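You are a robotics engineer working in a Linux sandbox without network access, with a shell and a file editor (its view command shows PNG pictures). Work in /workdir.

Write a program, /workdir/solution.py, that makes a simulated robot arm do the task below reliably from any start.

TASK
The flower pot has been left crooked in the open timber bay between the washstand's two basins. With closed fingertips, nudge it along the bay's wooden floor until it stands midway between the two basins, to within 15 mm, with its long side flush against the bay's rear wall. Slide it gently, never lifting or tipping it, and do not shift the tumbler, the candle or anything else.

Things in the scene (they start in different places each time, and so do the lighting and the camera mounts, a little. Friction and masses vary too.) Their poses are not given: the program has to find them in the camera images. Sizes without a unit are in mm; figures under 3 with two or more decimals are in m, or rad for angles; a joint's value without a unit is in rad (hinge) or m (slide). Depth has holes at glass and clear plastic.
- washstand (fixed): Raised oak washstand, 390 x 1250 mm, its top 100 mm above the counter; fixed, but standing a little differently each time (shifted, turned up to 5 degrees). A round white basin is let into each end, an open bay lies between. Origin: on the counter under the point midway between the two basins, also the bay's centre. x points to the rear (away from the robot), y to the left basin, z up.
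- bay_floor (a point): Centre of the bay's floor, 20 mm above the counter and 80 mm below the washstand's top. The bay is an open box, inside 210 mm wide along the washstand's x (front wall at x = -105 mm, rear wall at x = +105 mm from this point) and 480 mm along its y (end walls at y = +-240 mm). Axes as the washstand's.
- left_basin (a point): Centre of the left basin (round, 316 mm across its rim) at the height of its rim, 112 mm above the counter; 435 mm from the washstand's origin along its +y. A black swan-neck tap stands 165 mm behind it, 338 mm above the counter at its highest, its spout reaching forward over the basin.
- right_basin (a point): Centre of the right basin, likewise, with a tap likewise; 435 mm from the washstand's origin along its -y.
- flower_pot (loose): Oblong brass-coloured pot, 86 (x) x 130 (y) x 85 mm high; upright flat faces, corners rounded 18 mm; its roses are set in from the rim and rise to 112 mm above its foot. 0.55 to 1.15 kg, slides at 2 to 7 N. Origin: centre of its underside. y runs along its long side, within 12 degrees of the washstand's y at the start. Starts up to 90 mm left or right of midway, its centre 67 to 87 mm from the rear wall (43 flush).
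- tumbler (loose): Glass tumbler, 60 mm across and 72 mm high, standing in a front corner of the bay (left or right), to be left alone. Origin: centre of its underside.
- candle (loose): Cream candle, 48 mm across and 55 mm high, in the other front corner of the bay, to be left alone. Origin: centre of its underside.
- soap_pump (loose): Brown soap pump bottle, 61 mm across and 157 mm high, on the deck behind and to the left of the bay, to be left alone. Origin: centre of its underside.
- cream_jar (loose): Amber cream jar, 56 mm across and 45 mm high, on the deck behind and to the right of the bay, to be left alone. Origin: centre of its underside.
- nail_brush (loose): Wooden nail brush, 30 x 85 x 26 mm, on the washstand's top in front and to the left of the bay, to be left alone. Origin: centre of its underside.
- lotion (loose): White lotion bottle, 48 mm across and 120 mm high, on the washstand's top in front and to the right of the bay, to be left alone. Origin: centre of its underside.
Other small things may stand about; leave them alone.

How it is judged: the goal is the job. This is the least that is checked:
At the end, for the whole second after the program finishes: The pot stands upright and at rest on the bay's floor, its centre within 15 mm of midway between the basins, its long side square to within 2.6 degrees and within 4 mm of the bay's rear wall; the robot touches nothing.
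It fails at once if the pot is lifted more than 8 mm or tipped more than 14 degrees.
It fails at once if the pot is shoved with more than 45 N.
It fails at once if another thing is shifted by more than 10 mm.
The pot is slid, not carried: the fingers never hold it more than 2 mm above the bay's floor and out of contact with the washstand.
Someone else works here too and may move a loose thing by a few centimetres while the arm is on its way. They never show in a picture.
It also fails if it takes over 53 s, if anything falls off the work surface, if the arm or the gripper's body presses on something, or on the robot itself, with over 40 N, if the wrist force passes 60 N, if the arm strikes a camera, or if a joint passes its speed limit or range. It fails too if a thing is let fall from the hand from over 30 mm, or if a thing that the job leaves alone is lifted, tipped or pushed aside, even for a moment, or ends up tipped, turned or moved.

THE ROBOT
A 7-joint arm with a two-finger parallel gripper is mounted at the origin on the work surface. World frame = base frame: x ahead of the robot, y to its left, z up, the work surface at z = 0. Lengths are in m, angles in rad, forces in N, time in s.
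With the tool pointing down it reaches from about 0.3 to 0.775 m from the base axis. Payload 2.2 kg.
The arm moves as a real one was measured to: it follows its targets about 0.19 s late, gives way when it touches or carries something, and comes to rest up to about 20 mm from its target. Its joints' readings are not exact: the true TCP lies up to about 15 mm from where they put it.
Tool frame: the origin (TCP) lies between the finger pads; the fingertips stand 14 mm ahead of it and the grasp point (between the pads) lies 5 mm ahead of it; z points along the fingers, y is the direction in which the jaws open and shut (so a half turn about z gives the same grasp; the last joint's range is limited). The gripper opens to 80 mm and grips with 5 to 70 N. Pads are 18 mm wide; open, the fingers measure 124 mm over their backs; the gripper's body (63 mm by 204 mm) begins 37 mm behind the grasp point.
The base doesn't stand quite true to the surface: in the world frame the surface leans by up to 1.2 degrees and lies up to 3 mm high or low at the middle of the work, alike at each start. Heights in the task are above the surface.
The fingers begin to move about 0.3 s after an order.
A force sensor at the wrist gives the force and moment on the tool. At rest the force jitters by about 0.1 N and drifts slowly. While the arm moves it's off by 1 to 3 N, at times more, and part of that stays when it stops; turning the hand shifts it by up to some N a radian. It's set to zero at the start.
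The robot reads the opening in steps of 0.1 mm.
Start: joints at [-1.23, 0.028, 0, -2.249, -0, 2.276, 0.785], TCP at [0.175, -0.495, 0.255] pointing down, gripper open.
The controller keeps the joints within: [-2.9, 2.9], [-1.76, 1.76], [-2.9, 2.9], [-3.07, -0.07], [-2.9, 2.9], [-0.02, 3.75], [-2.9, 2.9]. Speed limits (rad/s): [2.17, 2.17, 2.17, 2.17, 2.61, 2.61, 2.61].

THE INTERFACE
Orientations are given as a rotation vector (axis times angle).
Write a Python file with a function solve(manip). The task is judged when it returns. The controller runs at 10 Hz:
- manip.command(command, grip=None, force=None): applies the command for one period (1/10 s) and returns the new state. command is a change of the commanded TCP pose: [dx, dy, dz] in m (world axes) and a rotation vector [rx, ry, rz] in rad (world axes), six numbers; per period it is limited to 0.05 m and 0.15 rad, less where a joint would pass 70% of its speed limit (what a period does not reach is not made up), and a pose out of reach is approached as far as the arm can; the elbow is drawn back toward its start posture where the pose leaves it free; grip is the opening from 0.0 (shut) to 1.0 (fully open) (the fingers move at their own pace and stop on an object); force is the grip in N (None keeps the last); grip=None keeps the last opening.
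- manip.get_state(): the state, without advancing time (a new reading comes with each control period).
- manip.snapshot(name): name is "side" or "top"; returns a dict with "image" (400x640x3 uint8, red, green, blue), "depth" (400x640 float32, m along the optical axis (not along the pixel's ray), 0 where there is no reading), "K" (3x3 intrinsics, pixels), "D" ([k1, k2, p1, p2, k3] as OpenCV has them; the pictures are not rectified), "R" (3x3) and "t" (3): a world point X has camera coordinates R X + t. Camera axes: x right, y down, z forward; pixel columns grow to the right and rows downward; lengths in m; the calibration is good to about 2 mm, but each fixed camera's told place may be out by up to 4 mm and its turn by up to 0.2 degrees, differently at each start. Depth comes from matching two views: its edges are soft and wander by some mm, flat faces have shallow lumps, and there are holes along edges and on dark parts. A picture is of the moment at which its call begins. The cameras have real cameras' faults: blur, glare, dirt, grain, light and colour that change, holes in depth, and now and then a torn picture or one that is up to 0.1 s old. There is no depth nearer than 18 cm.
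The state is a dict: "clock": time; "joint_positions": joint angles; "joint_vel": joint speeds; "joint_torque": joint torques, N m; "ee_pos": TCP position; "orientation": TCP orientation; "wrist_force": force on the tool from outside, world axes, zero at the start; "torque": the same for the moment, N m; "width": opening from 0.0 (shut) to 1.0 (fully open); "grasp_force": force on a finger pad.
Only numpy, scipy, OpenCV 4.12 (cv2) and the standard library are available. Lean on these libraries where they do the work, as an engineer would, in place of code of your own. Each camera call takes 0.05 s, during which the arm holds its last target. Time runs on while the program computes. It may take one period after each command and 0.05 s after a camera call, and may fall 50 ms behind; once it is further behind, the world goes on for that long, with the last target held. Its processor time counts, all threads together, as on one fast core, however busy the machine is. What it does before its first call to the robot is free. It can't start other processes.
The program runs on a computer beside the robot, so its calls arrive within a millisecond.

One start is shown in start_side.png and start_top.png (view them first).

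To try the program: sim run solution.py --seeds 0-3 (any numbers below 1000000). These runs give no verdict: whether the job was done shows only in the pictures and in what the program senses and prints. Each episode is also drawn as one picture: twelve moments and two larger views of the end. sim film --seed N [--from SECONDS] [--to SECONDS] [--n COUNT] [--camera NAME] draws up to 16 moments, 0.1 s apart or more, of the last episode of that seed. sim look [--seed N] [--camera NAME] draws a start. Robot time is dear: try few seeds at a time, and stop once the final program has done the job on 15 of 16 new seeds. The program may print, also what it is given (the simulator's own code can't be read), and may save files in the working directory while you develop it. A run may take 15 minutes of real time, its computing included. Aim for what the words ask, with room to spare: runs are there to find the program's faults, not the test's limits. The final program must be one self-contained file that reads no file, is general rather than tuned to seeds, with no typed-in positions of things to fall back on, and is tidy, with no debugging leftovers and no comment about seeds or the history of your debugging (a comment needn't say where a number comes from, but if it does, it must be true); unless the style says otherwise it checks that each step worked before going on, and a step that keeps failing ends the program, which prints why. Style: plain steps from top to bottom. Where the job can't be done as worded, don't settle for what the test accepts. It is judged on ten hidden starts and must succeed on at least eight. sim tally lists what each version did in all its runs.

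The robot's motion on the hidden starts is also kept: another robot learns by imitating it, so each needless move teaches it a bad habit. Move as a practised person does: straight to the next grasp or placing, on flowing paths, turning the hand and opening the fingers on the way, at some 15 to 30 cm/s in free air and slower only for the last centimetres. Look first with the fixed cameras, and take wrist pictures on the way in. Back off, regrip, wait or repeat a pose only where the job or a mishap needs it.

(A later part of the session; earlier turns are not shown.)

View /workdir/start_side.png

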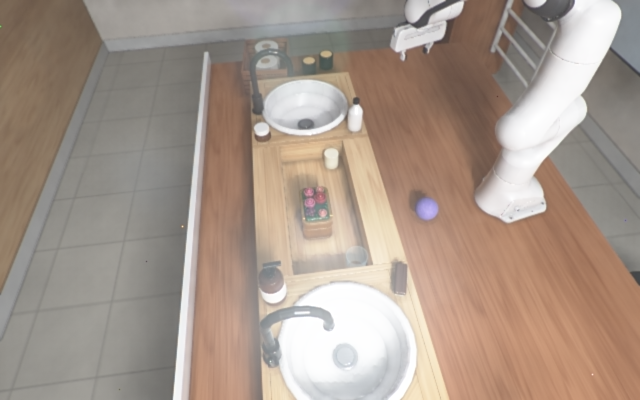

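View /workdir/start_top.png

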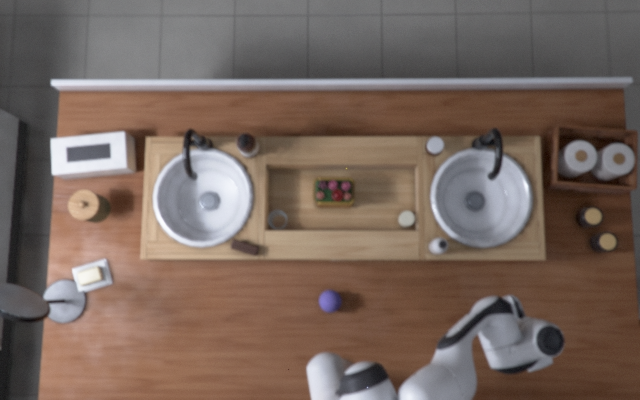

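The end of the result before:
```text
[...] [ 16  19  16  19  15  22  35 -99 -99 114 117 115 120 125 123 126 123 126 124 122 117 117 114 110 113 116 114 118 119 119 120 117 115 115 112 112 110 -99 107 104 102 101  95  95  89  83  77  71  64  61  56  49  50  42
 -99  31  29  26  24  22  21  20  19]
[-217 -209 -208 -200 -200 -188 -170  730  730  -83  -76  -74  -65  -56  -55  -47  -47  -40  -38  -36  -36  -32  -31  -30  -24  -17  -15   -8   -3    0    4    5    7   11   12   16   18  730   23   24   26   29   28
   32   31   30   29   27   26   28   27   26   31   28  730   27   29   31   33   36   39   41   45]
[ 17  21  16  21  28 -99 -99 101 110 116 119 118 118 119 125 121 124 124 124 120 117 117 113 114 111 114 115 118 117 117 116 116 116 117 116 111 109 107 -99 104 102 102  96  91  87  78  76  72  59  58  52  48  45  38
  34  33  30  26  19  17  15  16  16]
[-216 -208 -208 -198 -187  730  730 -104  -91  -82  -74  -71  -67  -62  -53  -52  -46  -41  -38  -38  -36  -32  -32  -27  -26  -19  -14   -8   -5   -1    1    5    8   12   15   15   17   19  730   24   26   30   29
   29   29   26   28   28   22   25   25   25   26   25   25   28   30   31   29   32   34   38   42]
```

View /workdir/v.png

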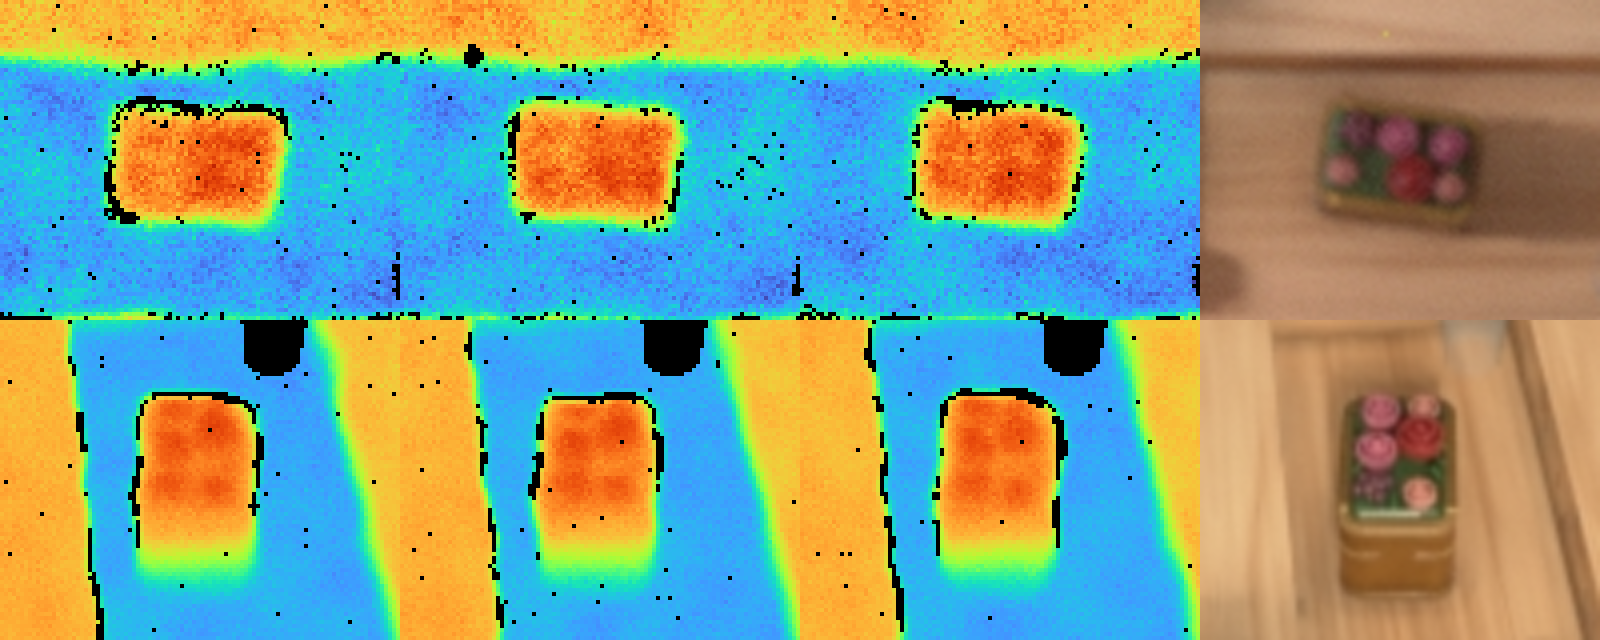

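```bash
cd /workdir; cat > per.py <<'E'
import cv2, numpy as np
from scipy.spatial.transform import Rotation
BAY_X,BAY_Y,DECK=0.105,0.240,0.080
POT_X,POT_Y,POT_H,POT_R=0.043,0.065,0.085,0.018
def yaw_matrix(a):
    c,s=np.cos(a),np.sin(a); return np.array([[c,-s,0],[s,c,0],[0,0,1.]])
def prism(hx,hy,r,top):
    a=np.arange(8)*np.pi/4
    n=np.c_[np.cos(a),np.sin(a),0*a]
    return np.r_[np.c_[n,abs(n[:,0])*(hx-r)+abs(n[:,1])*(hy-r)+r],[[0,0,1,top]]]
FAT=0.0
def pot_solids(f): return [prism(POT_X+f,POT_Y+f,POT_R,POT_H),prism(POT_X-.010+f,POT_Y-.012+f,POT_R,.100)]
def cast_solid(planes,R,p,eye,rays):
    n=planes[:,:3]@R.T
    room=(planes[:,3]-n@(eye-p)).astype(np.float32)[:,None]
    rate=n.astype(np.float32)@rays.reshape(-1,3).T
    t=room/(rate+1e-9)
    enter=np.where(rate<0,t,0).max(0); leave=np.where(rate<0,9,t).min(0)
    return np.where(enter<leave,enter,9).reshape(rays.shape[:2])
def cast_bay(eye,rays,f=0):
    deck=(DECK-eye[2])/rays[...,2]
    x,y=eye[0]+deck*rays[...,0],eye[1]+deck*rays[...,1]
    dx,dy=rays[...,0]+1e-9,rays[...,1]+1e-9
    inner=np.minimum(-eye[2]/rays[...,2],np.minimum((np.copysign(BAY_X-f,dx)-eye[0])/dx,(np.copysign(BAY_Y-f,dy)-eye[1])/dy))
    return np.where((abs(x)<BAY_X-f)&(abs(y)<BAY_Y-f),inner,deck)
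def soften(d): return cv2.GaussianBlur(d.astype(np.float32),(0,0),1.5)
def fit(res,x,steps,n,scale=0.015):
    x=np.array(x,float)
    for _ in range(n):
        r=res(x)
        J=np.stack([(res(x+s)-res(x-s))/2 for s in np.diag(steps)],1)
        w=1/(1+(r/scale)**2)
        H=J.T@(J*w[:,None])
        x-=steps*np.linalg.solve(H+1e-5*np.eye(len(x)),J.T@(w*r))
    return x,res(x)
def pixel_rays(s):
    h,w=s['depth'].shape
    uv=np.stack(np.meshgrid(np.arange(w),np.arange(h)),-1).astype(np.float32).reshape(-1,1,2)
    r=cv2.undistortPoints(uv,s['K'],np.array(s['D'])).reshape(h,w,2)
    return -s['R'].T@s['t'],(np.dstack([r,np.ones((h,w))])@s['R']).astype(np.float32)
def coarse_bay(P):
    cell=.005; x0,y0=.15,-.6
    ij=np.floor((P[:,:2]-(x0,y0))/cell).astype(int)
    ok=(ij>=0).all(1)&(ij<(160,240)).all(1)
    score=np.zeros((160,240),np.float32)
    z=P[ok,2]; score[ij[ok,0],ij[ok,1]]=np.where(z<.06,-1,np.where(z<.13,1,0))
    g=np.stack(np.meshgrid(np.arange(-42,43),np.arange(-58,59),indexing='ij'),-1)*cell
    best=[]
    for a in np.radians(np.arange(-8,9,2)):
        q=abs(g@yaw_matrix(a)[:2,:2])
        T=np.where((q<(BAY_X,BAY_Y)).all(-1),-1,(q<(.19,.27)).all(-1)).astype(np.float32)
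        _,v,_,(j,i)=cv2.minMaxLoc(cv2.matchTemplate(score,T,cv2.TM_CCORR))
        best.append((v/abs(T).sum(),x0+(i+42.5)*cell,y0+(j+58.5)*cell,a))
    return max(best)
def window(m):
    x,y,w,h=cv2.boundingRect(m.astype(np.uint8)); return np.s_[y:y+h,x:x+w]
if __name__=='__main__':
  import pickle,glob,time
  np.set_printoptions(linewidth=220,suppress=True,precision=1)
  ims=[]
  for f in sorted(glob.glob('data/s_*')):
    d=pickle.load(open(f,'rb')); s=d['top'][0]; eye,rays=pixel_rays(s)
    c=coarse_bay((eye+rays*s['depth'][...,None])[s['depth']>0]); print('coarse',np.array(c)*[100,1e3,1e3,57.3])
    row=[]
    for n in ('top','side'):
      for s in d[n][:2]:
        t0=time.process_time()
        eye,rays=pixel_rays(s); dep=s['depth']
        q=(eye+rays*((.1-eye[2])/rays[...,2])[...,None]-(c[1],c[2],0))@yaw_matrix(c[3])
        m=(abs(q[...,0])<.15)&(abs(q[...,1])<.275); W=window(m); ok=(m&(dep>0))[W]; ry=rays[W]; dp=dep[W]
        def frame(x):
            R=Rotation.from_rotvec(x[3:6]).as_matrix(); return (eye-x[:3])@R,ry@R.astype(np.float32)
        x,r=fit(lambda x:(soften(cast_bay(*frame(x),x[6]))-dp)[ok],[c[1],c[2],.02,0,0,c[3],0],np.array([.002,.002,.002,.01,.01,.01,.002]),6)
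        e,rr=frame(x); bg=cast_bay(e,rr,x[6]); P=e+rr*dp[...,None]
        pm=(abs(P[...,0])<.09)&(abs(P[...,1])<.2)&(P[...,2]>.075)&(P[...,2]<.12)&ok
        p0=np.median(P[pm],0); t1=time.process_time()
        def model(p):
            o=bg
            for S in pot_solids(p[3]): o=np.minimum(o,cast_solid(S,yaw_matrix(p[2]),np.r_[p[:2],0],e,rr))
            return soften(o)
        p,r=fit(lambda p:(model(p)-dp)[ok],[p0[0],p0[1],0,0],np.array([.002,.002,.04,.002]),8)
        print(n,x*[1e3,1e3,1e3,57.3,57.3,57.3,1e3],'pot',p*[1e3,1e3,57.3,1e3],round(t1-t0,3),round(time.process_time()-t1,3))
      v=cv2.applyColorMap(np.clip(128+(model(p)-dp)*ok/.03*128,0,255).astype(np.uint8),cv2.COLORMAP_TURBO)
      if n=='side': v=cv2.rotate(v,0)
      row.append(cv2.resize(v,(700,400),interpolation=0))
    ims.append(np.hstack(row))
  cv2.imwrite('v.png',np.vstack(ims[:4]))
E
OMP_NUM_THREADS=1 python3 per.py
```

View /workdir/v.png

```text
coarse [ 79.4 547.5 -27.5   0. ]
top [545.1 -28.9  20.7   0.7  -1.8   0.7   0.7] pot [16.2 -9.5 -1.1  0.9] 0.247 0.374
top [544.1 -27.3  21.    0.5  -1.3   1.   -0.2] pot [ 18.1 -10.1  -3.3   0.9] 0.31 0.437
side [543.1 -24.2  21.3   0.3  -1.1   1.1  -0.5] pot [ 21.1 -12.   -7.9   0.7] 0.377 0.382
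side [542.8 -23.5  21.4   0.3  -1.2   1.2  -0. ] pot [ 20.8 -11.7  -8.3  -0. ] 0.266 0.402
coarse [ 80.9 567.5 -17.5  -6. ]
top [566.5 -16.6  15.7   0.9  -1.4  -5.1   0.7] pot [37.2 72.1  3.4  0.7] 0.261 0.404
top [567.3 -15.5  16.3   0.8  -1.   -5.2   0.5] pot [36.1 71.9  2.1  0.5] 0.2 0.501
side [560.  -18.7  20.3   0.8  -0.8  -4.9  -0.8] pot [33.8 72.5  4.7  0.7] 0.268 0.386
side [560.4 -19.2  20.2   0.8  -0.8  -4.9  -1.1] pot [33.9 73.1  6.   0.3] 0.238 0.319
coarse [ 80.9 557.5 -17.5  -4. ]
top [555.4 -17.9  26.3   0.8  -1.2  -4.   -0.5] pot [ 29.1  39.6 -10.9  -1. ] 0.344 0.444
top [555.4 -17.6  25.5   0.8  -1.3  -4.4  -1. ] pot [ 27.7  40.1 -11.5  -1.6] 0.291 0.486
side [556.1 -18.6  11.7   0.7  -1.4  -4.1   0.3] pot [30.8 41.4 -9.2 -0.6] 0.269 0.406
side [556.1 -18.6  11.8   0.7  -1.7  -3.9   0.1] pot [ 31.5  40.9 -10.7  -0.6] 0.264 0.341
coarse [ 80.2 557.5  52.5   6. ]
top [554.   51.5  24.4   0.6  -1.4   5.3   0.8] pot [ 25.2 -14.7  -2.6   0.9] 0.256 0.38
top [554.   51.2  23.7   0.7  -1.6   4.8   1. ] pot [ 24.7 -16.2  -0.7   0.4] 0.231 0.378
side [557.   37.2  16.3   0.6  -1.2   4.8  -0.8] pot [ 23.1 -14.2  -2.4   1.2] 0.274 0.49
side [556.5  37.4  16.7   0.5  -1.1   4.6  -0.6] pot [ 23.4 -14.8  -2.5   0.5] 0.267 0.448
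coarse [ 80.4 567.5  27.5  -2. ]
top [566.4  28.1  22.8   0.5  -1.2  -2.7  -0.9] pot [ 19.4 -20.1 -10.8  -0. ] 0.243 0.312
top [567.   28.3  22.3   0.6  -1.   -2.6   0.4] pot [ 20.4 -19.2 -10.9  -0.7] 0.247 0.417
side [569.2  31.3  24.8   0.8  -1.2  -1.9   0.2] pot [ 18.6 -20.3 -10.7  -0.9] 0.282 0.421
side [569.3  31.6  24.5   0.7  -1.2  -1.9   0.9] pot [ 17.8 -20.9 -12.6  -0.9] 0.283 0.428
coarse [ 79.7 572.5  -2.5  -4. ]
top [569.2  -2.   19.8   0.7  -1.3  -4.7   0.2] pot [ 28.1 -22.6 -11.5   2. ] 0.253 0.42
top [570.   -2.   20.5   0.3  -1.5  -4.8   0.3] pot [ 29.1 -20.9  -6.4   0.1] 0.25 0.342
side [573.5   0.   16.9   0.6  -1.1  -4.4  -0.2] pot [ 29.2 -20.5  -6.6  -0. ] 0.23 0.31
side [573.4   0.3  16.9   0.6  -1.2  -4.2  -0.3] pot [ 29.  -21.3  -7.   -0. ] 0.267 0.385
```

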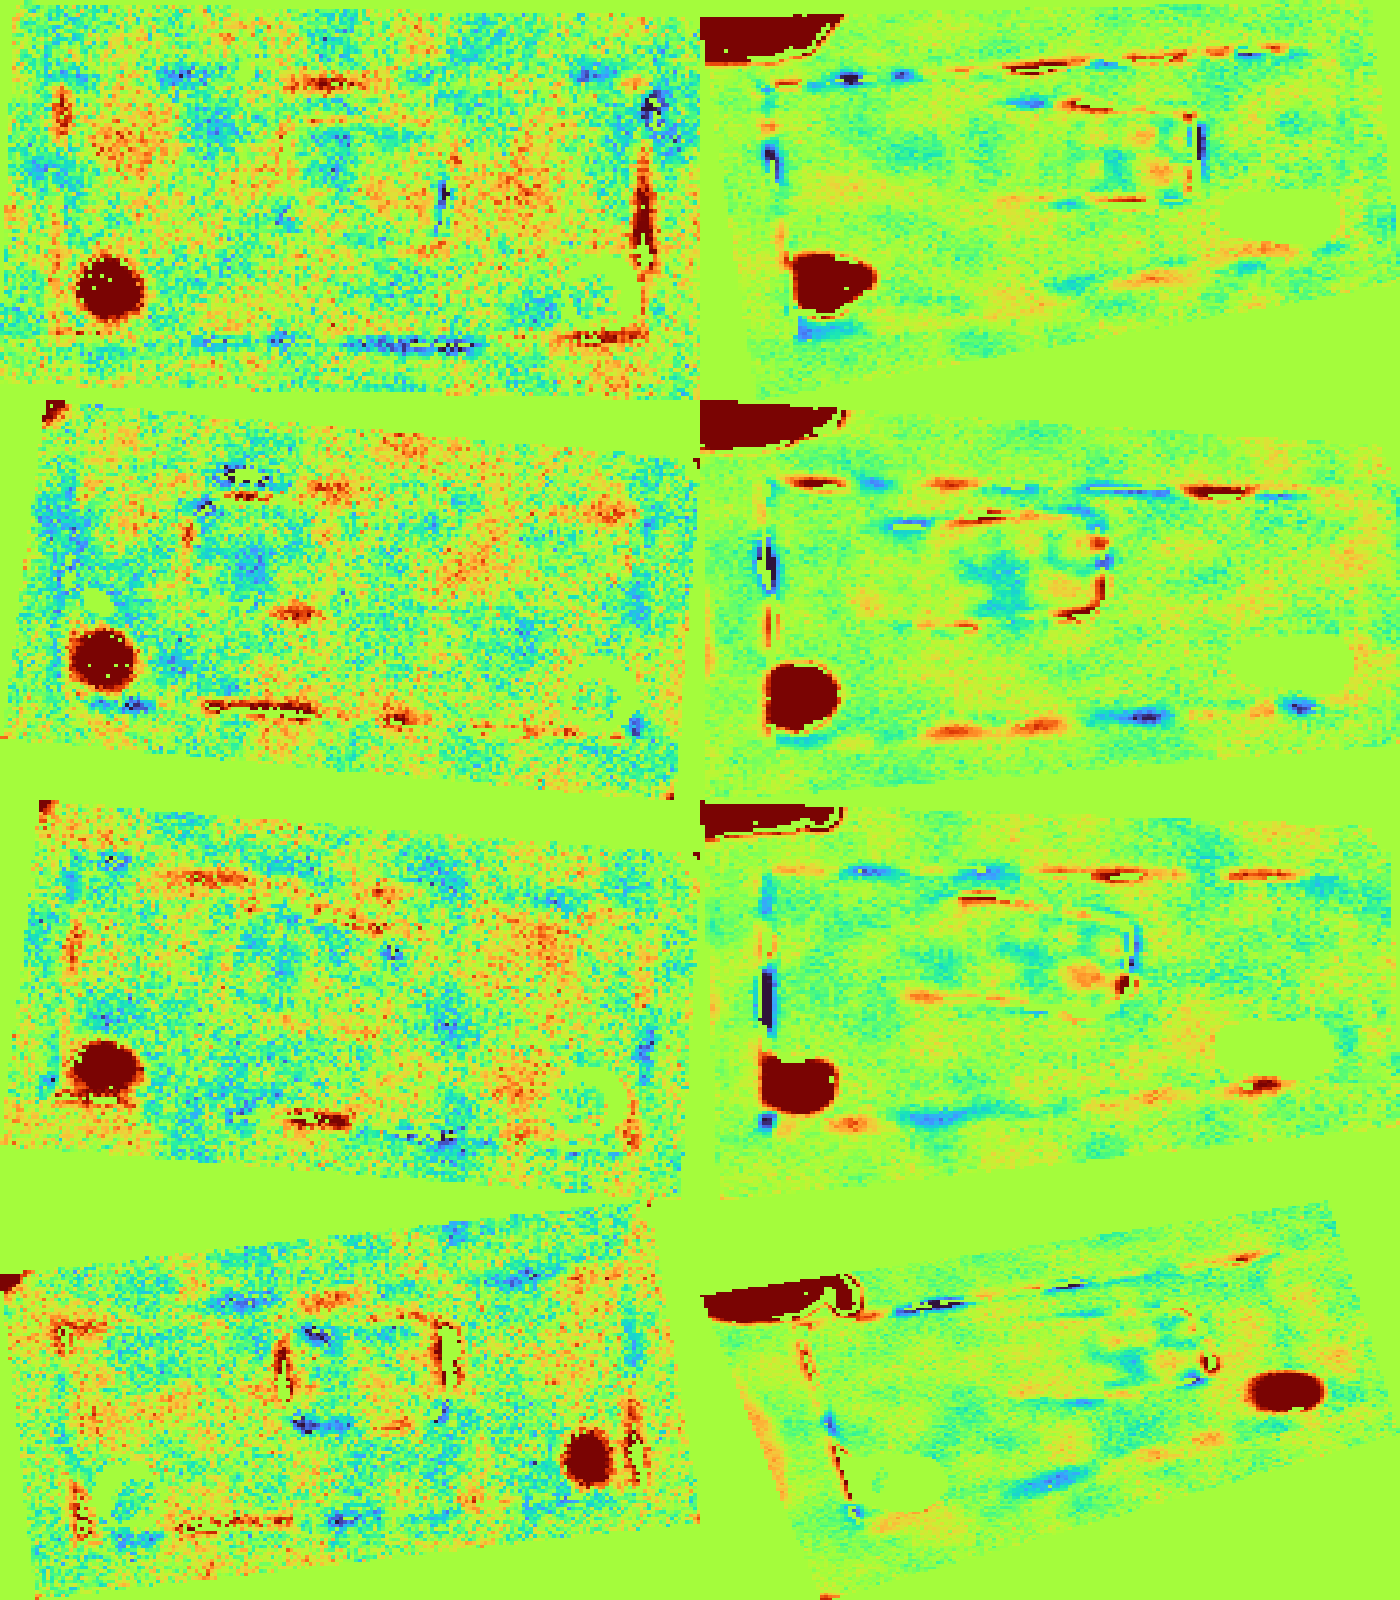

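```bash
cd /workdir; cat > exp1.py <<'E'
import numpy as np, pickle, time, os
from scipy.spatial.transform import Rotation as Ro
def ori(yaw,tilt): return Ro.from_euler('z',yaw)*Ro.from_euler('y',-tilt)*Ro.from_euler('x',np.pi)
def solve(manip):
    st=manip.get_state(); d={'first':{n:[manip.snapshot(n) for i in range(2)] for n in('top','side')},'log':[],'shots':[]}
    cur=[st['ee_pos'].copy(),Ro.from_rotvec(st['orientation'])]
    def go(p,R,T,lin=False,wait=6):
        p0,R0=cur; rv=(R*R0.inv()).as_rotvec(); n=int(T*10)
        for i in list(range(1,n+1))+[n]*wait:
            u=i/n; u=u if lin else u*u*(3-2*u)
            q=p0+(np.array(p)-p0)*u; Q=Ro.from_rotvec(rv*u)*R0
            s=manip.command(np.r_[q-cur[0],(Q*cur[1].inv()).as_rotvec()],grip=0.0)
            cur[:]=q,Q; d['log'].append((q,Q.as_rotvec(),s))
    def shot():
        d['shots'].append((manip.get_state(),{n:[manip.snapshot(n) for i in range(3)] for n in('top','side')}))
    t=np.radians(20)
    go([.42,-.08,.29],ori(-1.57,t),2.2,wait=0)
    go([.57,.10,.17],ori(-1.57,t),1.5); shot()
    go([.57,.03,.17],ori(-1.57,t),2,True)
    go([.55,0,.17],ori(-.78,t),1.0); shot()
    go([.51,0,.17],ori(0,t),1.0); shot()
    go([.56,0,.17],ori(0,t),2,True)
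    go([.55,-.03,.17],ori(.78,t),1.0); shot()
    go([.57,-.10,.17],ori(1.57,t),1.0); shot()
    go([.55,0,.22],ori(1.57,-.5),1.5); shot()
    pickle.dump(d,open('data/m_%d.pkl'%(time.time()*1000),'wb'))
E
sim run exp1.py --seeds 0-1; ls pics
cat > e2.py <<'E'
import pickle,glob,numpy as np
from scipy.spatial.transform import Rotation as Ro
np.set_printoptions(linewidth=220,suppress=True,precision=1)
d=pickle.load(open(sorted(glob.glob('data/m_*'))[0],'rb'))
for q,Q,s in d['log']:
    print('%.2f'%s['clock'],q*1e3,(s['ee_pos']-q)*1e3,(Ro.from_rotvec(s['orientation'])*Ro.from_rotvec(Q).inv()).as_rotvec()*57.3,s['wrist_force'],round(s['width'],2))
E
python3 e2.py
```

```text
seed 0: stopped at 20.00 s: the program stopped with an error, or used up its computing time (20.0 s)
  peaks (forces smoothed over 0.04 s; joint_speed as a share of its limit): {'wrist_N': 1.27, 'joint_speed': 0.71}
  printed:
    Traceback (most recent call last):
      File "/workdir/exp1.py", line 26, in solve
        pickle.dump(d,open('data/m_%d.pkl'%(time.time()*1000),'wb'))
        ~~~~~~~~~~~^^^^^^^^^^^^^^^^^^^^^^^^^^^^^^^^^^^^^^^^^^^^^^^^^
    OSError: [Errno 27] File too large
seed 1: stopped at 20.00 s: the program stopped with an error, or used up its computing time (20.0 s)
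  peaks (forces smoothed over 0.04 s; joint_speed as a share of its limit): {'wrist_N': 1.27, 'joint_speed': 0.71}
  printed:
    Traceback (most recent call last):
      File "/workdir/exp1.py", line 26, in solve
        pickle.dump(d,open('data/m_%d.pkl'%(time.time()*1000),'wb'))
        ~~~~~~~~~~~^^^^^^^^^^^^^^^^^^^^^^^^^^^^^^^^^^^^^^^^^^^^^^^^^
    OSError: [Errno 27] File too large
seed 0 drawn, picture: /workdir/pics/film_8_0.png
seed 1 drawn, picture: /workdir/pics/film_8_1.png
2 run
film_8_0.png
film_8_1.png
Traceback (most recent call last):
  File "/workdir/e2.py", line 4, in <module>
    d=pickle.load(open(sorted(glob.glob('data/m_*'))[0],'rb'))
_pickle.UnpicklingError: pickle data was truncated
```

```bash
cd /workdir; ls -la data/m_*; cat > rec.py <<'E'
import pickle,glob
for k,f in enumerate(sorted(glob.glob('data/m_*'))):
    u=pickle._Unpickler(open(f,'rb'))
    try: u.load()
    except Exception as e: print('cut',e)
    m=list(u.memo.values())
    first=[x for x in m if isinstance(x,dict) and set(x)=={'top','side'}]
    log=[x for x in m if isinstance(x,list) and len(x)>50][0]
    shots=[x for x in m if isinstance(x,tuple) and len(x)==2 and isinstance(x[0],dict) and 'clock' in x[0]]
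    print(len(first),len(log),len(shots))
    pickle.dump({'first':first[0],'log':log,'shots':shots},open('data/r_%d.pkl'%k,'wb'))
E
python3 rec.py; sed -i 's/m_\*/r_*/' e2.py; python3 e2.py
```

View /workdir/pics/film_8_0.png

```text
-rw-r--r-- 1 agent agent 67108864 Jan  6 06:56 data/m_1799218560724.pkl
-rw-r--r-- 1 agent agent 67108864 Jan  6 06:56 data/m_1799218563091.pkl
cut 
6 180 5
cut 
6 180 5
0.30 [ 176.9 -492.   251.7] [-1.5 -2.5 -0.2] [0.1 0.  0.1] [-0.1 -0.  -0. ] 1.0
0.40 [ 181.1 -484.9  252.4] [-5.7 -9.7 -0.9] [0.5 0.1 0.5] [-0.  -0.   0.1] 1.0
0.50 [ 187.8 -473.5  253.4] [-11.6 -20.3  -2.4] [1.1 0.2 1.1] [-0.5 -0.5  0.3] 1.0
0.60 [ 196.7 -458.4  254.8] [-16.7 -31.5  -5.4] [2.  0.4 1.7] [-1.3 -1.  -0.2] 0.92
0.70 [ 207.5 -440.   256.5] [-19.3 -41.5  -8.5] [2.7 0.4 2. ] [-1.5 -1.  -0.3] 0.8
0.80 [ 220.  -418.9  258.5] [-19.8 -49.2 -10.4] [3.2 0.5 2.3] [-1.  -0.5 -1. ] 0.68
0.90 [ 233.9 -395.3  260.7] [-19.3 -54.6 -11. ] [3.7 0.4 2.6] [-1.  -1.3 -0.6] 0.56
1.00 [ 248.9 -370.   263.1] [-18.8 -58.1 -10.6] [4.  0.5 2.8] [ 0.  -0.3 -1.1] 0.43
1.10 [ 264.7 -343.2  265.5] [-18.5 -59.9  -9.8] [4.3 0.6 3. ] [ 0.  -0.4 -0.5] 0.31
1.20 [ 281.1 -315.5  268.1] [-18.4 -60.4  -9.1] [4.5 0.8 3.2] [ 1.1  0.8 -0.7] 0.18
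1.30 [ 297.7 -287.3  270.7] [-18.2 -59.5  -8.5] [4.6 0.9 3.3] [-1.6 -0.5 -0.5] 0.06
1.40 [ 314.3 -259.1  273.4] [-18.3 -57.6  -8. ] [4.6 1.2 3.3] [ 0.1  1.7 -0.8] 0.01
1.50 [ 330.7 -231.4  275.9] [-18.5 -55.   -7.5] [4.5 1.4 3.3] [ 0.7  1.3 -0.3] 0.01
1.60 [ 346.5 -204.6  278.4] [-18.3 -52.   -7. ] [4.2 1.4 3.3] [0.3 1.2 0.2] 0.01
1.70 [ 361.5 -179.2  280.8] [-17.7 -48.5  -6.7] [3.7 1.2 3.3] [ 0.3  0.3 -0.4] 0.01
1.80 [ 375.3 -155.7  283. ] [-16.5 -44.5  -6.5] [3.2 0.7 3.2] [-0.6  0.8 -0.7] 0.01
1.90 [ 387.8 -134.5  284.9] [-16.  -39.9  -7.3] [2.8 0.3 3.1] [ 1.3 -0.2 -0.1] 0.01
2.00 [ 398.7 -116.1  286.6] [-17.1 -34.6  -9.2] [2.3 0.2 3. ] [ 0.4  0.1 -0.4] 0.01
2.10 [ 407.6 -101.   288. ] [-17.2 -28.9  -9.6] [1.8 0.2 2.7] [0.  0.4 0.1] 0.01
2.20 [414.3 -89.7 289.1] [-16.1 -23.1  -7.7] [1.2 0.1 2.4] [-0.7  0.1 -0.4] 0.01
2.30 [418.5 -82.5 289.8] [-13.8 -16.4  -4.8] [ 0.5 -0.1  2. ] [0.4 1.4 0.3] 0.01
2.40 [420. -80. 290.] [-10.1  -8.7  -2.4] [-0.1 -0.3  1.7] [ 0.6  0.5 -0.9] 0.01
2.50 [421.9 -77.7 288.5] [-8.4 -4.9  0.4] [-0.5 -0.4  1.4] [ 0.2  0.1 -0.6] 0.01
2.60 [427.3 -71.3 284.2] [-11.2  -8.1   4.2] [-0.7 -0.4  1.3] [ 0.1 -0.5 -0.4] 0.01
2.70 [435.6 -61.3 277.5] [-16.9 -14.9   8.7] [-0.8 -0.4  1.2] [-0.1 -0.1 -0.8] 0.01
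2.80 [446.3 -48.4 269. ] [-23.6 -22.5  13.9] [-0.9 -0.3  1. ] [ 0.5 -0.8 -1. ] 0.01
2.90 [458.9 -33.3 258.9] [-29.7 -29.   18.7] [-1.1 -0.3  0.9] [ 0.4 -1.5  0.2] 0.01
3.00 [472.8 -16.6 247.8] [-34.5 -33.2  22.5] [-1.4 -0.3  0.9] [-0.6 -2.3  0.3] 0.01
3.10 [487.5   1.  236. ] [-37.8 -35.3  25.2] [-1.7 -0.4  1. ] [1.  0.7 0.2] 0.01
3.20 [502.5  19.  224. ] [-39.6 -35.8  27. ] [-1.9 -0.7  1.3] [-0.2 -0.9 -0.5] 0.01
3.30 [517.2  36.6 212.2] [-40.7 -35.5  27.9] [-1.9 -0.9  1.4] [ 0.2 -0.7 -1.3] 0.01
3.40 [531.1  53.3 201.1] [-39.6 -33.7  29.2] [-1.3 -1.2  1.5] [-0.4 -0.1  0.2] 0.01
3.50 [543.7  68.4 191. ] [-38.4 -34.3  29.3] [ 0.1 -1.   1.3] [ 1.5  1.4 -1.1] 0.01
3.60 [554.4  81.3 182.5] [-38.9 -40.   27.5] [ 0.9 -0.4  1.1] [-0.   0.  -1.6] 0.01
3.70 [562.7  91.3 175.8] [-39.1 -45.4  24.9] [0.8 0.1 1.1] [ 0.5 -1.2 -0.4] 0.01
3.80 [568.1  97.7 171.5] [-37.5 -44.2  21.5] [0.5 0.4 1.1] [ 0.8 -1.1 -0.2] 0.01
3.90 [570. 100. 170.] [-32.9 -36.1  17.4] [0.3 0.5 1.3] [ 0.8 -0.5 -1.6] 0.01
4.00 [570. 100. 170.] [-27.9 -26.9  13.3] [0.2 0.5 1.5] [-0.2  1.1 -0.9] 0.01
4.10 [570. 100. 170.] [-25.  -22.1  10.9] [0.1 0.5 1.6] [ 0.6  0.2 -0.7] 0.01
4.20 [570. 100. 170.] [-23.4 -21.8  10.2] [0.1 0.4 1.5] [ 0.6  0.  -0.3] 0.01
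4.30 [570. 100. 170.] [-22.6 -23.4  10.6] [0.  0.4 1.3] [ 0.6 -0.3 -0.5] 0.01
4.40 [570. 100. 170.] [-22.1 -24.7  10.9] [-0.   0.3  1.1] [-0.1 -0.2 -0.6] 0.01
4.50 [570. 100. 170.] [-22.  -25.1  10.9] [-0.   0.3  1. ] [ 0.4 -0.2 -0.5] 0.01
4.90 [570.   96.5 170. ] [-22.3 -20.8  10.9] [-0.1  0.3  1. ] [ 0.3  0.  -0.5] 0.01
5.00 [570.  93. 170.] [-22.1 -18.3  10.9] [-0.1  0.3  0.9] [ 0.4 -0.1 -0.6] 0.01
5.10 [570.   89.5 170. ] [-21.7 -17.5  11. ] [-0.2  0.3  0.6] [-0.3  0.1 -1. ] 0.01
5.20 [570.  86. 170.] [-21.3 -17.5  11. ] [-0.3  0.3  0.3] [ 0.3 -0.7 -0.9] 0.01
5.30 [570.   82.5 170. ] [-20.8 -17.7  11.1] [-0.4  0.2 -0.1] [ 0.8 -0.2 -0.9] 0.01
5.40 [570.  79. 170.] [-20.4 -17.6  11.2] [-0.5  0.3 -0.3] [ 0.   0.3 -1.1] 0.01
5.50 [570.   75.5 170. ] [-20.  -17.6  11.2] [-0.6  0.3 -0.5] [-0.1 -0.4 -0.6] 0.01
5.60 [570.  72. 170.] [-19.6 -17.5  11.3] [-0.7  0.4 -0.5] [ 0.1  0.  -0.3] 0.01
5.70 [570.   68.5 170. ] [-19.3 -17.6  11.4] [-0.8  0.5 -0.6] [ 0.3 -0.4 -0.4] 0.01
5.80 [570.  65. 170.] [-18.9 -17.6  11.5] [-0.9  0.6 -0.6] [ 0.5 -0.1 -0.5] 0.01
5.90 [570.   61.5 170. ] [-18.6 -17.6  11.6] [-1.   0.7 -0.7] [ 0.3 -0.9 -0. ] 0.01
6.00 [570.  58. 170.] [-18.3 -17.6  11.7] [-1.1  0.8 -0.7] [ 0.9  0.4 -0.2] 0.01
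6.10 [570.   54.5 170. ] [-18.  -17.5  11.8] [-1.1  0.9 -0.7] [ 0.5  0.4 -0.4] 0.01
6.20 [570.  51. 170.] [-17.8 -17.3  11.9] [-1.2  1.  -0.8] [ 0.4 -0.2 -0.3] 0.01
6.30 [570.   47.5 170. ] [-17.4 -17.1  12. ] [-1.3  1.  -0.8] [-0.1 -0.4 -0.4] 0.01
6.40 [570.  44. 170.] [-17.1 -16.8  11.8] [-1.3  1.1 -0.8] [ 0.3 -0.2 -0.8] 0.01
6.50 [570.   40.5 170. ] [-17.  -16.6  11.6] [-1.3  1.1 -0.8] [-0.3 -0.2 -0.6] 0.01
6.60 [570.  37. 170.] [-16.8 -16.3  11.2] [-1.3  1.1 -0.8] [ 0.2 -0.4 -0.6] 0.01
6.70 [570.   33.5 170. ] [-16.7 -15.9  11. ] [-1.3  1.1 -0.8] [ 1.1 -0.  -0.3] 0.01
6.80 [570.  30. 170.] [-16.6 -15.6  10.7] [-1.4  1.2 -0.8] [-0.  -0.2 -0.6] 0.01
6.90 [570.  30. 170.] [-16.5 -18.7  10.5] [-1.4  1.2 -0.7] [ 0.  -0.3  0.4] 0.01
7.00 [570.  30. 170.] [-16.4 -21.   10.3] [-1.4  1.2 -0.8] [ 0.2 -0.2 -0.5] 0.01
7.10 [570.  30. 170.] [-16.4 -21.8  10.3] [-1.4  1.2 -0.8] [ 0.3 -0.1 -0.5] 0.01
7.20 [570.  30. 170.] [-16.4 -21.8  10.2] [-1.4  1.2 -0.8] [ 0.2 -0.  -0.6] 0.01
7.30 [570.  30. 170.] [-16.4 -21.8  10.2] [-1.4  1.2 -0.8] [ 0.3 -0.  -0.6] 0.01
7.40 [570.  30. 170.] [-16.4 -21.8  10.2] [-1.4  1.2 -0.8] [ 0.3 -0.1 -0.6] 0.01
7.50 [569.4  29.2 170. ] [-15.8 -20.9  10.2] [-1.4  1.2 -2. ] [ 0.3 -0.2 -0.5] 0.01
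7.60 [567.9  26.9 170. ] [-14.  -18.5   9.9] [-1.3  1.2 -4.9] [ 0.5  0.1 -0.7] 0.01
7.70 [565.7  23.5 170. ] [-11.2 -14.9   8.7] [-1.   1.2 -8.2] [ 0.4  0.4 -0.9] 0.01
7.80 [563.   19.4 170. ] [ -8.3 -11.8   7.2] [ -0.7   1.3 -10.9] [ 0.7  0.7 -0.4] 0.01
7.90 [560.  15. 170.] [ -5.7 -10.5   6.1] [ -0.6   1.3 -12.7] [0.5 1.2 0.1] 0.01
8.00 [557.   10.6 170. ] [ -4.1 -10.8   5.4] [ -0.5   1.3 -13.5] [-0.6 -0.1 -0.5] 0.01
8.10 [554.3   6.5 170. ] [ -3.8 -12.1   5.3] [ -0.4   1.3 -13.3] [ 0.1  0.2 -0. ] 0.01
8.20 [552.1   3.1 170. ] [ -4.7 -14.    5.5] [ -0.4   1.3 -12. ] [-1.1  0.5 -0.1] 0.01
8.30 [550.6   0.8 170. ] [ -6.6 -16.3   6. ] [-0.3  1.3 -9.7] [ 0.2 -0.5 -0.4] 0.01
8.40 [550.   0. 170.] [ -9.4 -19.1   6.5] [-0.2  1.4 -6.4] [-0.7 -0.4  0.4] 0.01
8.50 [550.   0. 170.] [-12.2 -21.6   7. ] [-0.2  1.4 -3.5] [-0.6 -0.1 -0.5] 0.01
8.60 [550.   0. 170.] [-14.  -22.3   7.5] [-0.2  1.5 -2.1] [-0.5 -0.6 -0.8] 0.01
8.70 [550.   0. 170.] [-14.8 -22.    7.9] [-0.3  1.5 -1.6] [-0.6 -0.3 -0.3] 0.01
8.80 [550.   0. 170.] [-14.9 -21.9   8.1] [-0.3  1.5 -1.4] [-0.3  0.2 -0.5] 0.01
8.90 [550.   0. 170.] [-14.9 -21.9   8.1] [-0.4  1.5 -1.4] [-0.5 -0.  -0.6] 0.01
9.00 [550.   0. 170.] [-14.9 -21.9   8.1] [-0.4  1.5 -1.3] [-0.5 -0.  -0.5] 0.01
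9.40 [548.9   0.  170. ] [-13.8 -21.9   8.1] [-0.4  1.5 -2.6] [-0.6 -0.2 -0.3] 0.01
9.50 [545.8   0.  170. ] [-10.7 -21.4   8. ] [-0.4  1.5 -5.3] [-0.5 -0.  -0.5] 0.01
9.60 [541.4   0.  170. ] [ -6.6 -20.3   7.6] [-0.5  1.4 -8.3] [ 0.5 -0.4  0.5] 0.01
9.70 [535.9   0.  170. ] [ -2.7 -20.1   7.1] [ -0.7   1.3 -10.6] [-0.   0.4 -0.6] 0.01
9.80 [530.   0. 170.] [ -0.2 -21.2   6.3] [ -0.9   1.3 -12.1] [-0.4  0.3 -0.1] 0.01
9.90 [524.1   0.  170. ] [  0.8 -22.3   5.7] [ -0.7   1.3 -12.8] [-1.6  0.5 -1. ] 0.01
10.00 [518.6   0.  170. ] [  0.6 -23.1   5.6] [ -0.5   1.5 -12.9] [-1.   0.8 -1.1] 0.01
10.10 [514.2   0.  170. ] [ -0.5 -23.4   5.9] [ -0.4   1.6 -12.3] [-0.4 -0.4 -0.4] 0.01
10.20 [511.1   0.  170. ] [ -2.6 -23.1   6.5] [ -0.2   1.7 -10.6] [-1.6  0.3 -1.1] 0.01
10.30 [510.   0. 170.] [ -5.9 -22.5   7.1] [-0.1  1.7 -7.5] [-1.2 -0.9  0. ] 0.01
10.40 [510.   0. 170.] [ -9.3 -22.1   7.8] [-0.1  1.7 -4.6] [-1.7 -0.1 -0.2] 0.01
10.50 [510.   0. 170.] [-11.3 -21.8   8.4] [-0.2  1.7 -3.3] [-1.3 -0.6  0. ] 0.01
10.60 [510.   0. 170.] [-12.2 -21.5   8.7] [-0.3  1.6 -2.9] [-1.  -0.6 -0.2] 0.01
10.70 [510.   0. 170.] [-12.5 -21.3   8.7] [-0.3  1.6 -2.7] [-0.8 -0.5 -0.2] 0.01
10.80 [510.   0. 170.] [-12.6 -21.2   8.7] [-0.3  1.6 -2.7] [-1.2 -0.5 -0.4] 0.01
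10.90 [510.   0. 170.] [-12.6 -21.2   8.7] [-0.4  1.6 -2.6] [-1.1 -0.4 -0.1] 0.01
11.30 [512.5   0.  170. ] [-15.1 -21.2   8.7] [-0.4  1.6 -2.6] [-1.2 -0.5 -0.2] 0.01
11.40 [515.   0. 170.] [-17.5 -21.2   8.7] [-0.4  1.6 -2.6] [-1.3 -0.5 -0.2] 0.01
11.50 [517.5   0.  170. ] [-20.  -21.2   8.8] [-0.4  1.6 -2.6] [-1.3 -0.4 -0.6] 0.01
11.60 [520.   0. 170.] [-22.4 -21.2   8.8] [-0.4  1.6 -2.6] [-1.3 -0.4 -0.4] 0.01
11.70 [522.5   0.  170. ] [-24.5 -21.1   9.1] [-0.4  1.5 -2.6] [-1.4 -0.7 -0.5] 0.01
11.80 [525.   0. 170.] [-25.8 -21.1  10.2] [-0.4  1.4 -2.6] [-1.2 -0.4 -0.4] 0.01
11.90 [527.5   0.  170. ] [-26.6 -21.1  11.7] [-0.4  1.2 -2.6] [-0.8 -0.7 -0.6] 0.01
12.00 [530.   0. 170.] [-27.3 -21.2  13.3] [-0.4  1.  -2.6] [-1.2 -0.9 -0.7] 0.01
12.10 [532.5   0.  170. ] [-27.8 -21.2  14.4] [-0.4  0.8 -2.6] [-1.4 -0.5 -0.5] 0.01
12.20 [535.   0. 170.] [-28.1 -21.3  14.9] [-0.4  0.6 -2.6] [-1.2 -0.7 -0. ] 0.01
12.30 [537.5   0.  170. ] [-28.2 -21.3  15. ] [-0.4  0.6 -2.6] [-1.6 -0.2 -0.6] 0.01
12.40 [540.   0. 170.] [-28.1 -21.4  14.8] [-0.4  0.5 -2.6] [-1.9 -0.2 -0.8] 0.01
12.50 [542.5   0.  170. ] [-28.  -21.5  14.6] [-0.4  0.4 -2.6] [-1.1  0.  -0.4] 0.01
12.60 [545.   0. 170.] [-27.8 -21.6  14.5] [-0.4  0.4 -2.6] [-1.   0.1 -0.2] 0.01
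12.70 [547.5   0.  170. ] [-27.7 -21.7  14.4] [-0.4  0.3 -2.6] [-1.3 -0.8 -0.4] 0.01
12.80 [550.   0. 170.] [-27.5 -21.7  14.4] [-0.4  0.2 -2.6] [-1.4 -0.1 -0.5] 0.01
12.90 [552.5   0.  170. ] [-27.4 -21.8  14.3] [-0.4  0.1 -2.6] [-1.4 -0.5 -0.6] 0.01
13.00 [555.   0. 170.] [-27.3 -21.9  14.3] [-0.4 -0.  -2.6] [-1.1 -0.8 -0.4] 0.01
13.10 [557.5   0.  170. ] [-27.1 -22.   14.3] [-0.4 -0.1 -2.5] [-1.1  0.  -0.7] 0.01
13.20 [560.   0. 170.] [-27.  -22.   14.3] [-0.4 -0.2 -2.5] [-1.4 -0.5 -0.1] 0.01
13.30 [560.   0. 170.] [-24.4 -22.1  14.2] [-0.4 -0.3 -2.5] [-0.9 -0.7 -0.8] 0.01
13.40 [560.   0. 170.] [-22.3 -22.2  14. ] [-0.4 -0.3 -2.5] [-1.3 -0.4 -0.4] 0.01
13.50 [560.   0. 170.] [-21.4 -22.3  13.6] [-0.4 -0.3 -2.5] [-1.5 -0.2 -0.4] 0.01
13.60 [560.   0. 170.] [-21.1 -22.3  13.3] [-0.4 -0.3 -2.5] [-1.5 -0.4 -0.5] 0.01
13.70 [560.   0. 170.] [-21.  -22.3  13.3] [-0.4 -0.3 -2.5] [-1.3 -0.5 -0.4] 0.01
13.80 [560.   0. 170.] [-21.  -22.3  13.3] [-0.4 -0.3 -2.5] [-1.5 -0.5 -0.4] 0.01
13.90 [559.7  -0.8 170. ] [-20.7 -21.4  13.3] [-0.4 -0.3 -3.8] [-1.5 -0.6 -0.4] 0.01
14.00 [559.   -3.1 170. ] [-19.9 -18.8  13.3] [-0.4 -0.3 -6.7] [-1.4  0.1  0. ] 0.01
14.10 [557.8  -6.5 170. ] [-18.8 -15.5  13.3] [-0.4 -0.4 -9.8] [-1.5  0.2  0.4] 0.01
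14.20 [556.5 -10.6 170. ] [-18.1 -13.2  12.8] [ -0.4  -0.4 -12.5] [-1.4  0.1 -0.4] 0.01
14.30 [555. -15. 170.] [-18.  -12.7  12. ] [ -0.6  -0.3 -14.7] [-1.4  0.  -0.2] 0.01
14.40 [553.5 -19.4 170. ] [-18.1 -13.2  11.2] [ -0.8  -0.1 -16.2] [-0.9 -1.8 -0.6] 0.01
14.50 [552.2 -23.5 170. ] [-18.4 -14.2  10.6] [ -1.    0.1 -16.7] [-1.2 -0.   0.2] 0.01
14.60 [551.  -26.9 170. ] [-18.8 -15.7  10.3] [ -1.2   0.2 -15.7] [-1.5 -0.6 -0.4] 0.01
14.70 [550.3 -29.2 170. ] [-19.3 -18.1  10.6] [ -1.3   0.3 -13.6] [-1.4 -1.1 -1. ] 0.01
14.80 [550. -30. 170.] [-19.8 -21.1  11.2] [ -1.4   0.3 -10.4] [-1.6 -1.5  0.2] 0.01
14.90 [550. -30. 170.] [-20.1 -23.5  11.9] [-1.4  0.2 -7.5] [-1.9 -1.9 -0.7] 0.01
15.00 [550. -30. 170.] [-19.9 -23.8  12.5] [-1.5  0.1 -6.2] [-1.7 -1.4 -0.6] 0.01
15.10 [550. -30. 170.] [-19.9 -23.4  12.5] [-1.5  0.1 -5.7] [-1.5 -0.9 -0.1] 0.01
15.20 [550. -30. 170.] [-20.  -23.3  12.4] [-1.6  0.  -5.5] [-1.7 -1.5 -0.3] 0.01
15.30 [550. -30. 170.] [-20.  -23.3  12.4] [-1.6  0.  -5.5] [-1.5 -1.4 -0.4] 0.01
15.40 [550. -30. 170.] [-20.  -23.2  12.4] [-1.6  0.  -5.4] [-1.6 -1.4 -0.4] 0.01
15.80 [550.6 -32.  170. ] [-20.5 -20.6  12.4] [-1.5  0.  -6.6] [-1.3 -1.2 -0.5] 0.01
15.90 [552.1 -37.3 170. ] [-22.2 -15.   12.4] [-1.5 -0.  -9.5] [-1.4 -0.9 -0.6] 0.01
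16.00 [554.3 -45.1 170. ] [-24.7  -7.8  12.6] [ -1.6  -0.  -12.5] [-1.8 -0.9  0.1] 0.01
16.10 [557.  -54.6 170. ] [-27.   -1.6  13.2] [ -1.6  -0.  -15. ] [-1.2 -0.9 -0.5] 0.01
16.20 [560. -65. 170.] [-28.7   2.3  14.1] [ -1.5  -0.  -16.8] [-1.8 -1.6 -1.3] 0.01
16.30 [563.  -75.4 170. ] [-29.5   3.6  15.2] [ -1.1  -0.1 -17.7] [-1.2 -2.3 -0.7] 0.01
16.40 [565.7 -84.9 170. ] [-29.6   2.3  16. ] [ -0.9  -0.3 -17.6] [-2.8 -2.7  0.3] 0.01
16.50 [567.9 -92.7 170. ] [-28.9  -0.9  16.3] [ -0.8  -0.3 -16.4] [-1.1 -1.9  0.1] 0.01
16.60 [569.4 -98.  170. ] [-27.3  -5.4  15.9] [ -0.7  -0.4 -14.2] [-1.6 -2.6 -0.3] 0.01
16.70 [ 570. -100.  170.] [-24.7 -11.2  15. ] [ -0.6  -0.5 -10.9] [-1.6 -1.6 -0.5] 0.01
16.80 [ 570. -100.  170.] [-21.8 -16.1  13.7] [-0.5 -0.5 -8.1] [-0.5 -2.2 -0.3] 0.01
16.90 [ 570. -100.  170.] [-19.5 -18.   12.3] [-0.5 -0.6 -6.8] [-0.1 -2.4 -0.4] 0.01
17.00 [ 570. -100.  170.] [-18.4 -18.3  11.3] [-0.5 -0.6 -6.2] [-0.9 -2.4 -0.5] 0.01
17.10 [ 570. -100.  170.] [-18.1 -18.4  11. ] [-0.5 -0.6 -6. ] [-0.7 -1.7 -0.2] 0.01
17.20 [ 570. -100.  170.] [-18.  -18.4  11.2] [-0.5 -0.6 -6. ] [-0.9 -2.  -0.3] 0.01
17.30 [ 570. -100.  170.] [-18.  -18.4  11.3] [-0.5 -0.6 -5.9] [-1.2 -2.1 -0.4] 0.01
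17.70 [569.7 -98.7 170.6] [-17.7 -19.7  10.7] [ 0.2 -0.7 -5.9] [-1.2 -2.1 -0.5] 0.01
17.80 [569.  -95.1 172.4] [-17.2 -23.5   8.8] [ 1.7 -0.7 -5.7] [-1.1 -2.1 -0.2] 0.01
17.90 [567.9 -89.6 175.2] [-16.5 -28.8   5.6] [ 3.9 -0.7 -5. ] [-0.9 -2.  -0.7] 0.01
18.00 [566.5 -82.5 178.8] [-15.3 -33.7   1.6] [ 6.1 -0.3 -4.2] [-1.9 -2.  -1. ] 0.01
18.10 [564.8 -74.1 183. ] [-11.4 -38.1  -1.1] [ 7.8 -0.1 -3.8] [-1.7 -3.2 -0.7] 0.01
18.20 [563.  -64.8 187.6] [ -7.  -40.5  -2.8] [ 8.7 -0.  -3.7] [-1.3 -4.1 -1.4] 0.01
18.30 [561.  -55.  192.5] [ -4.4 -40.6  -3.6] [ 9.2 -0.1 -3.6] [ 0.2 -2.8  0.1] 0.01
18.40 [559.  -45.  197.5] [ -3.5 -39.4  -3.6] [ 9.3 -0.2 -3.5] [-0.6 -1.8  0.2] 0.01
18.50 [557.  -35.2 202.4] [ -3.9 -37.6  -2.7] [ 9.1 -0.4 -3.4] [-1.6 -2.6 -0.4] 0.01
18.60 [555.2 -25.9 207. ] [ -3.7 -35.5  -1.4] [ 8.7 -1.1 -3.2] [-2.3 -1.1  0.1] 0.01
18.70 [553.5 -17.5 211.2] [ -3.4 -32.5  -0.8] [ 8.3 -2.1 -2.9] [-0.2 -2.4  0.1] 0.01
18.80 [552.1 -10.4 214.8] [ -4.8 -29.4  -0.6] [ 7.6 -2.6 -2.6] [-1.2 -0.7  0.9] 0.01
18.90 [551.   -4.9 217.6] [ -6.6 -26.3   0.2] [ 6.6 -2.8 -2.4] [-0.6 -1.4  0.2] 0.01
19.00 [550.3  -1.3 219.4] [ -8.8 -22.8   1.4] [ 5.2 -2.9 -2.2] [-1.4 -2.8  0.1] 0.01
19.10 [550.   0. 220.] [-11.1 -18.8   3. ] [ 3.4 -3.  -2.1] [-1.4 -1.8  0.6] 0.01
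19.20 [550.   0. 220.] [-12.6 -15.6   4.4] [ 2.  -3.1 -2. ] [-1.6 -1.6  0.9] 0.01
19.30 [550.   0. 220.] [-13.  -14.8   5.1] [ 1.5 -3.1 -2. ] [-1.5 -1.8  0.3] 0.01
19.40 [550.   0. 220.] [-13.  -16.1   5.2] [ 1.3 -3.1 -2. ] [-1.1 -2.4 -0.2] 0.01
19.50 [550.   0. 220.] [-13.  -17.8   5.3] [ 1.3 -3.1 -2.2] [-0.9 -2.1  0.5] 0.01
19.60 [550.   0. 220.] [-13.  -18.7   5.3] [ 1.2 -3.1 -2.3] [-0.6 -1.9  0.4] 0.01
19.70 [550.   0. 220.] [-13.  -18.9   5.3] [ 1.2 -3.2 -2.3] [-0.7 -1.9  0.4] 0.01
```

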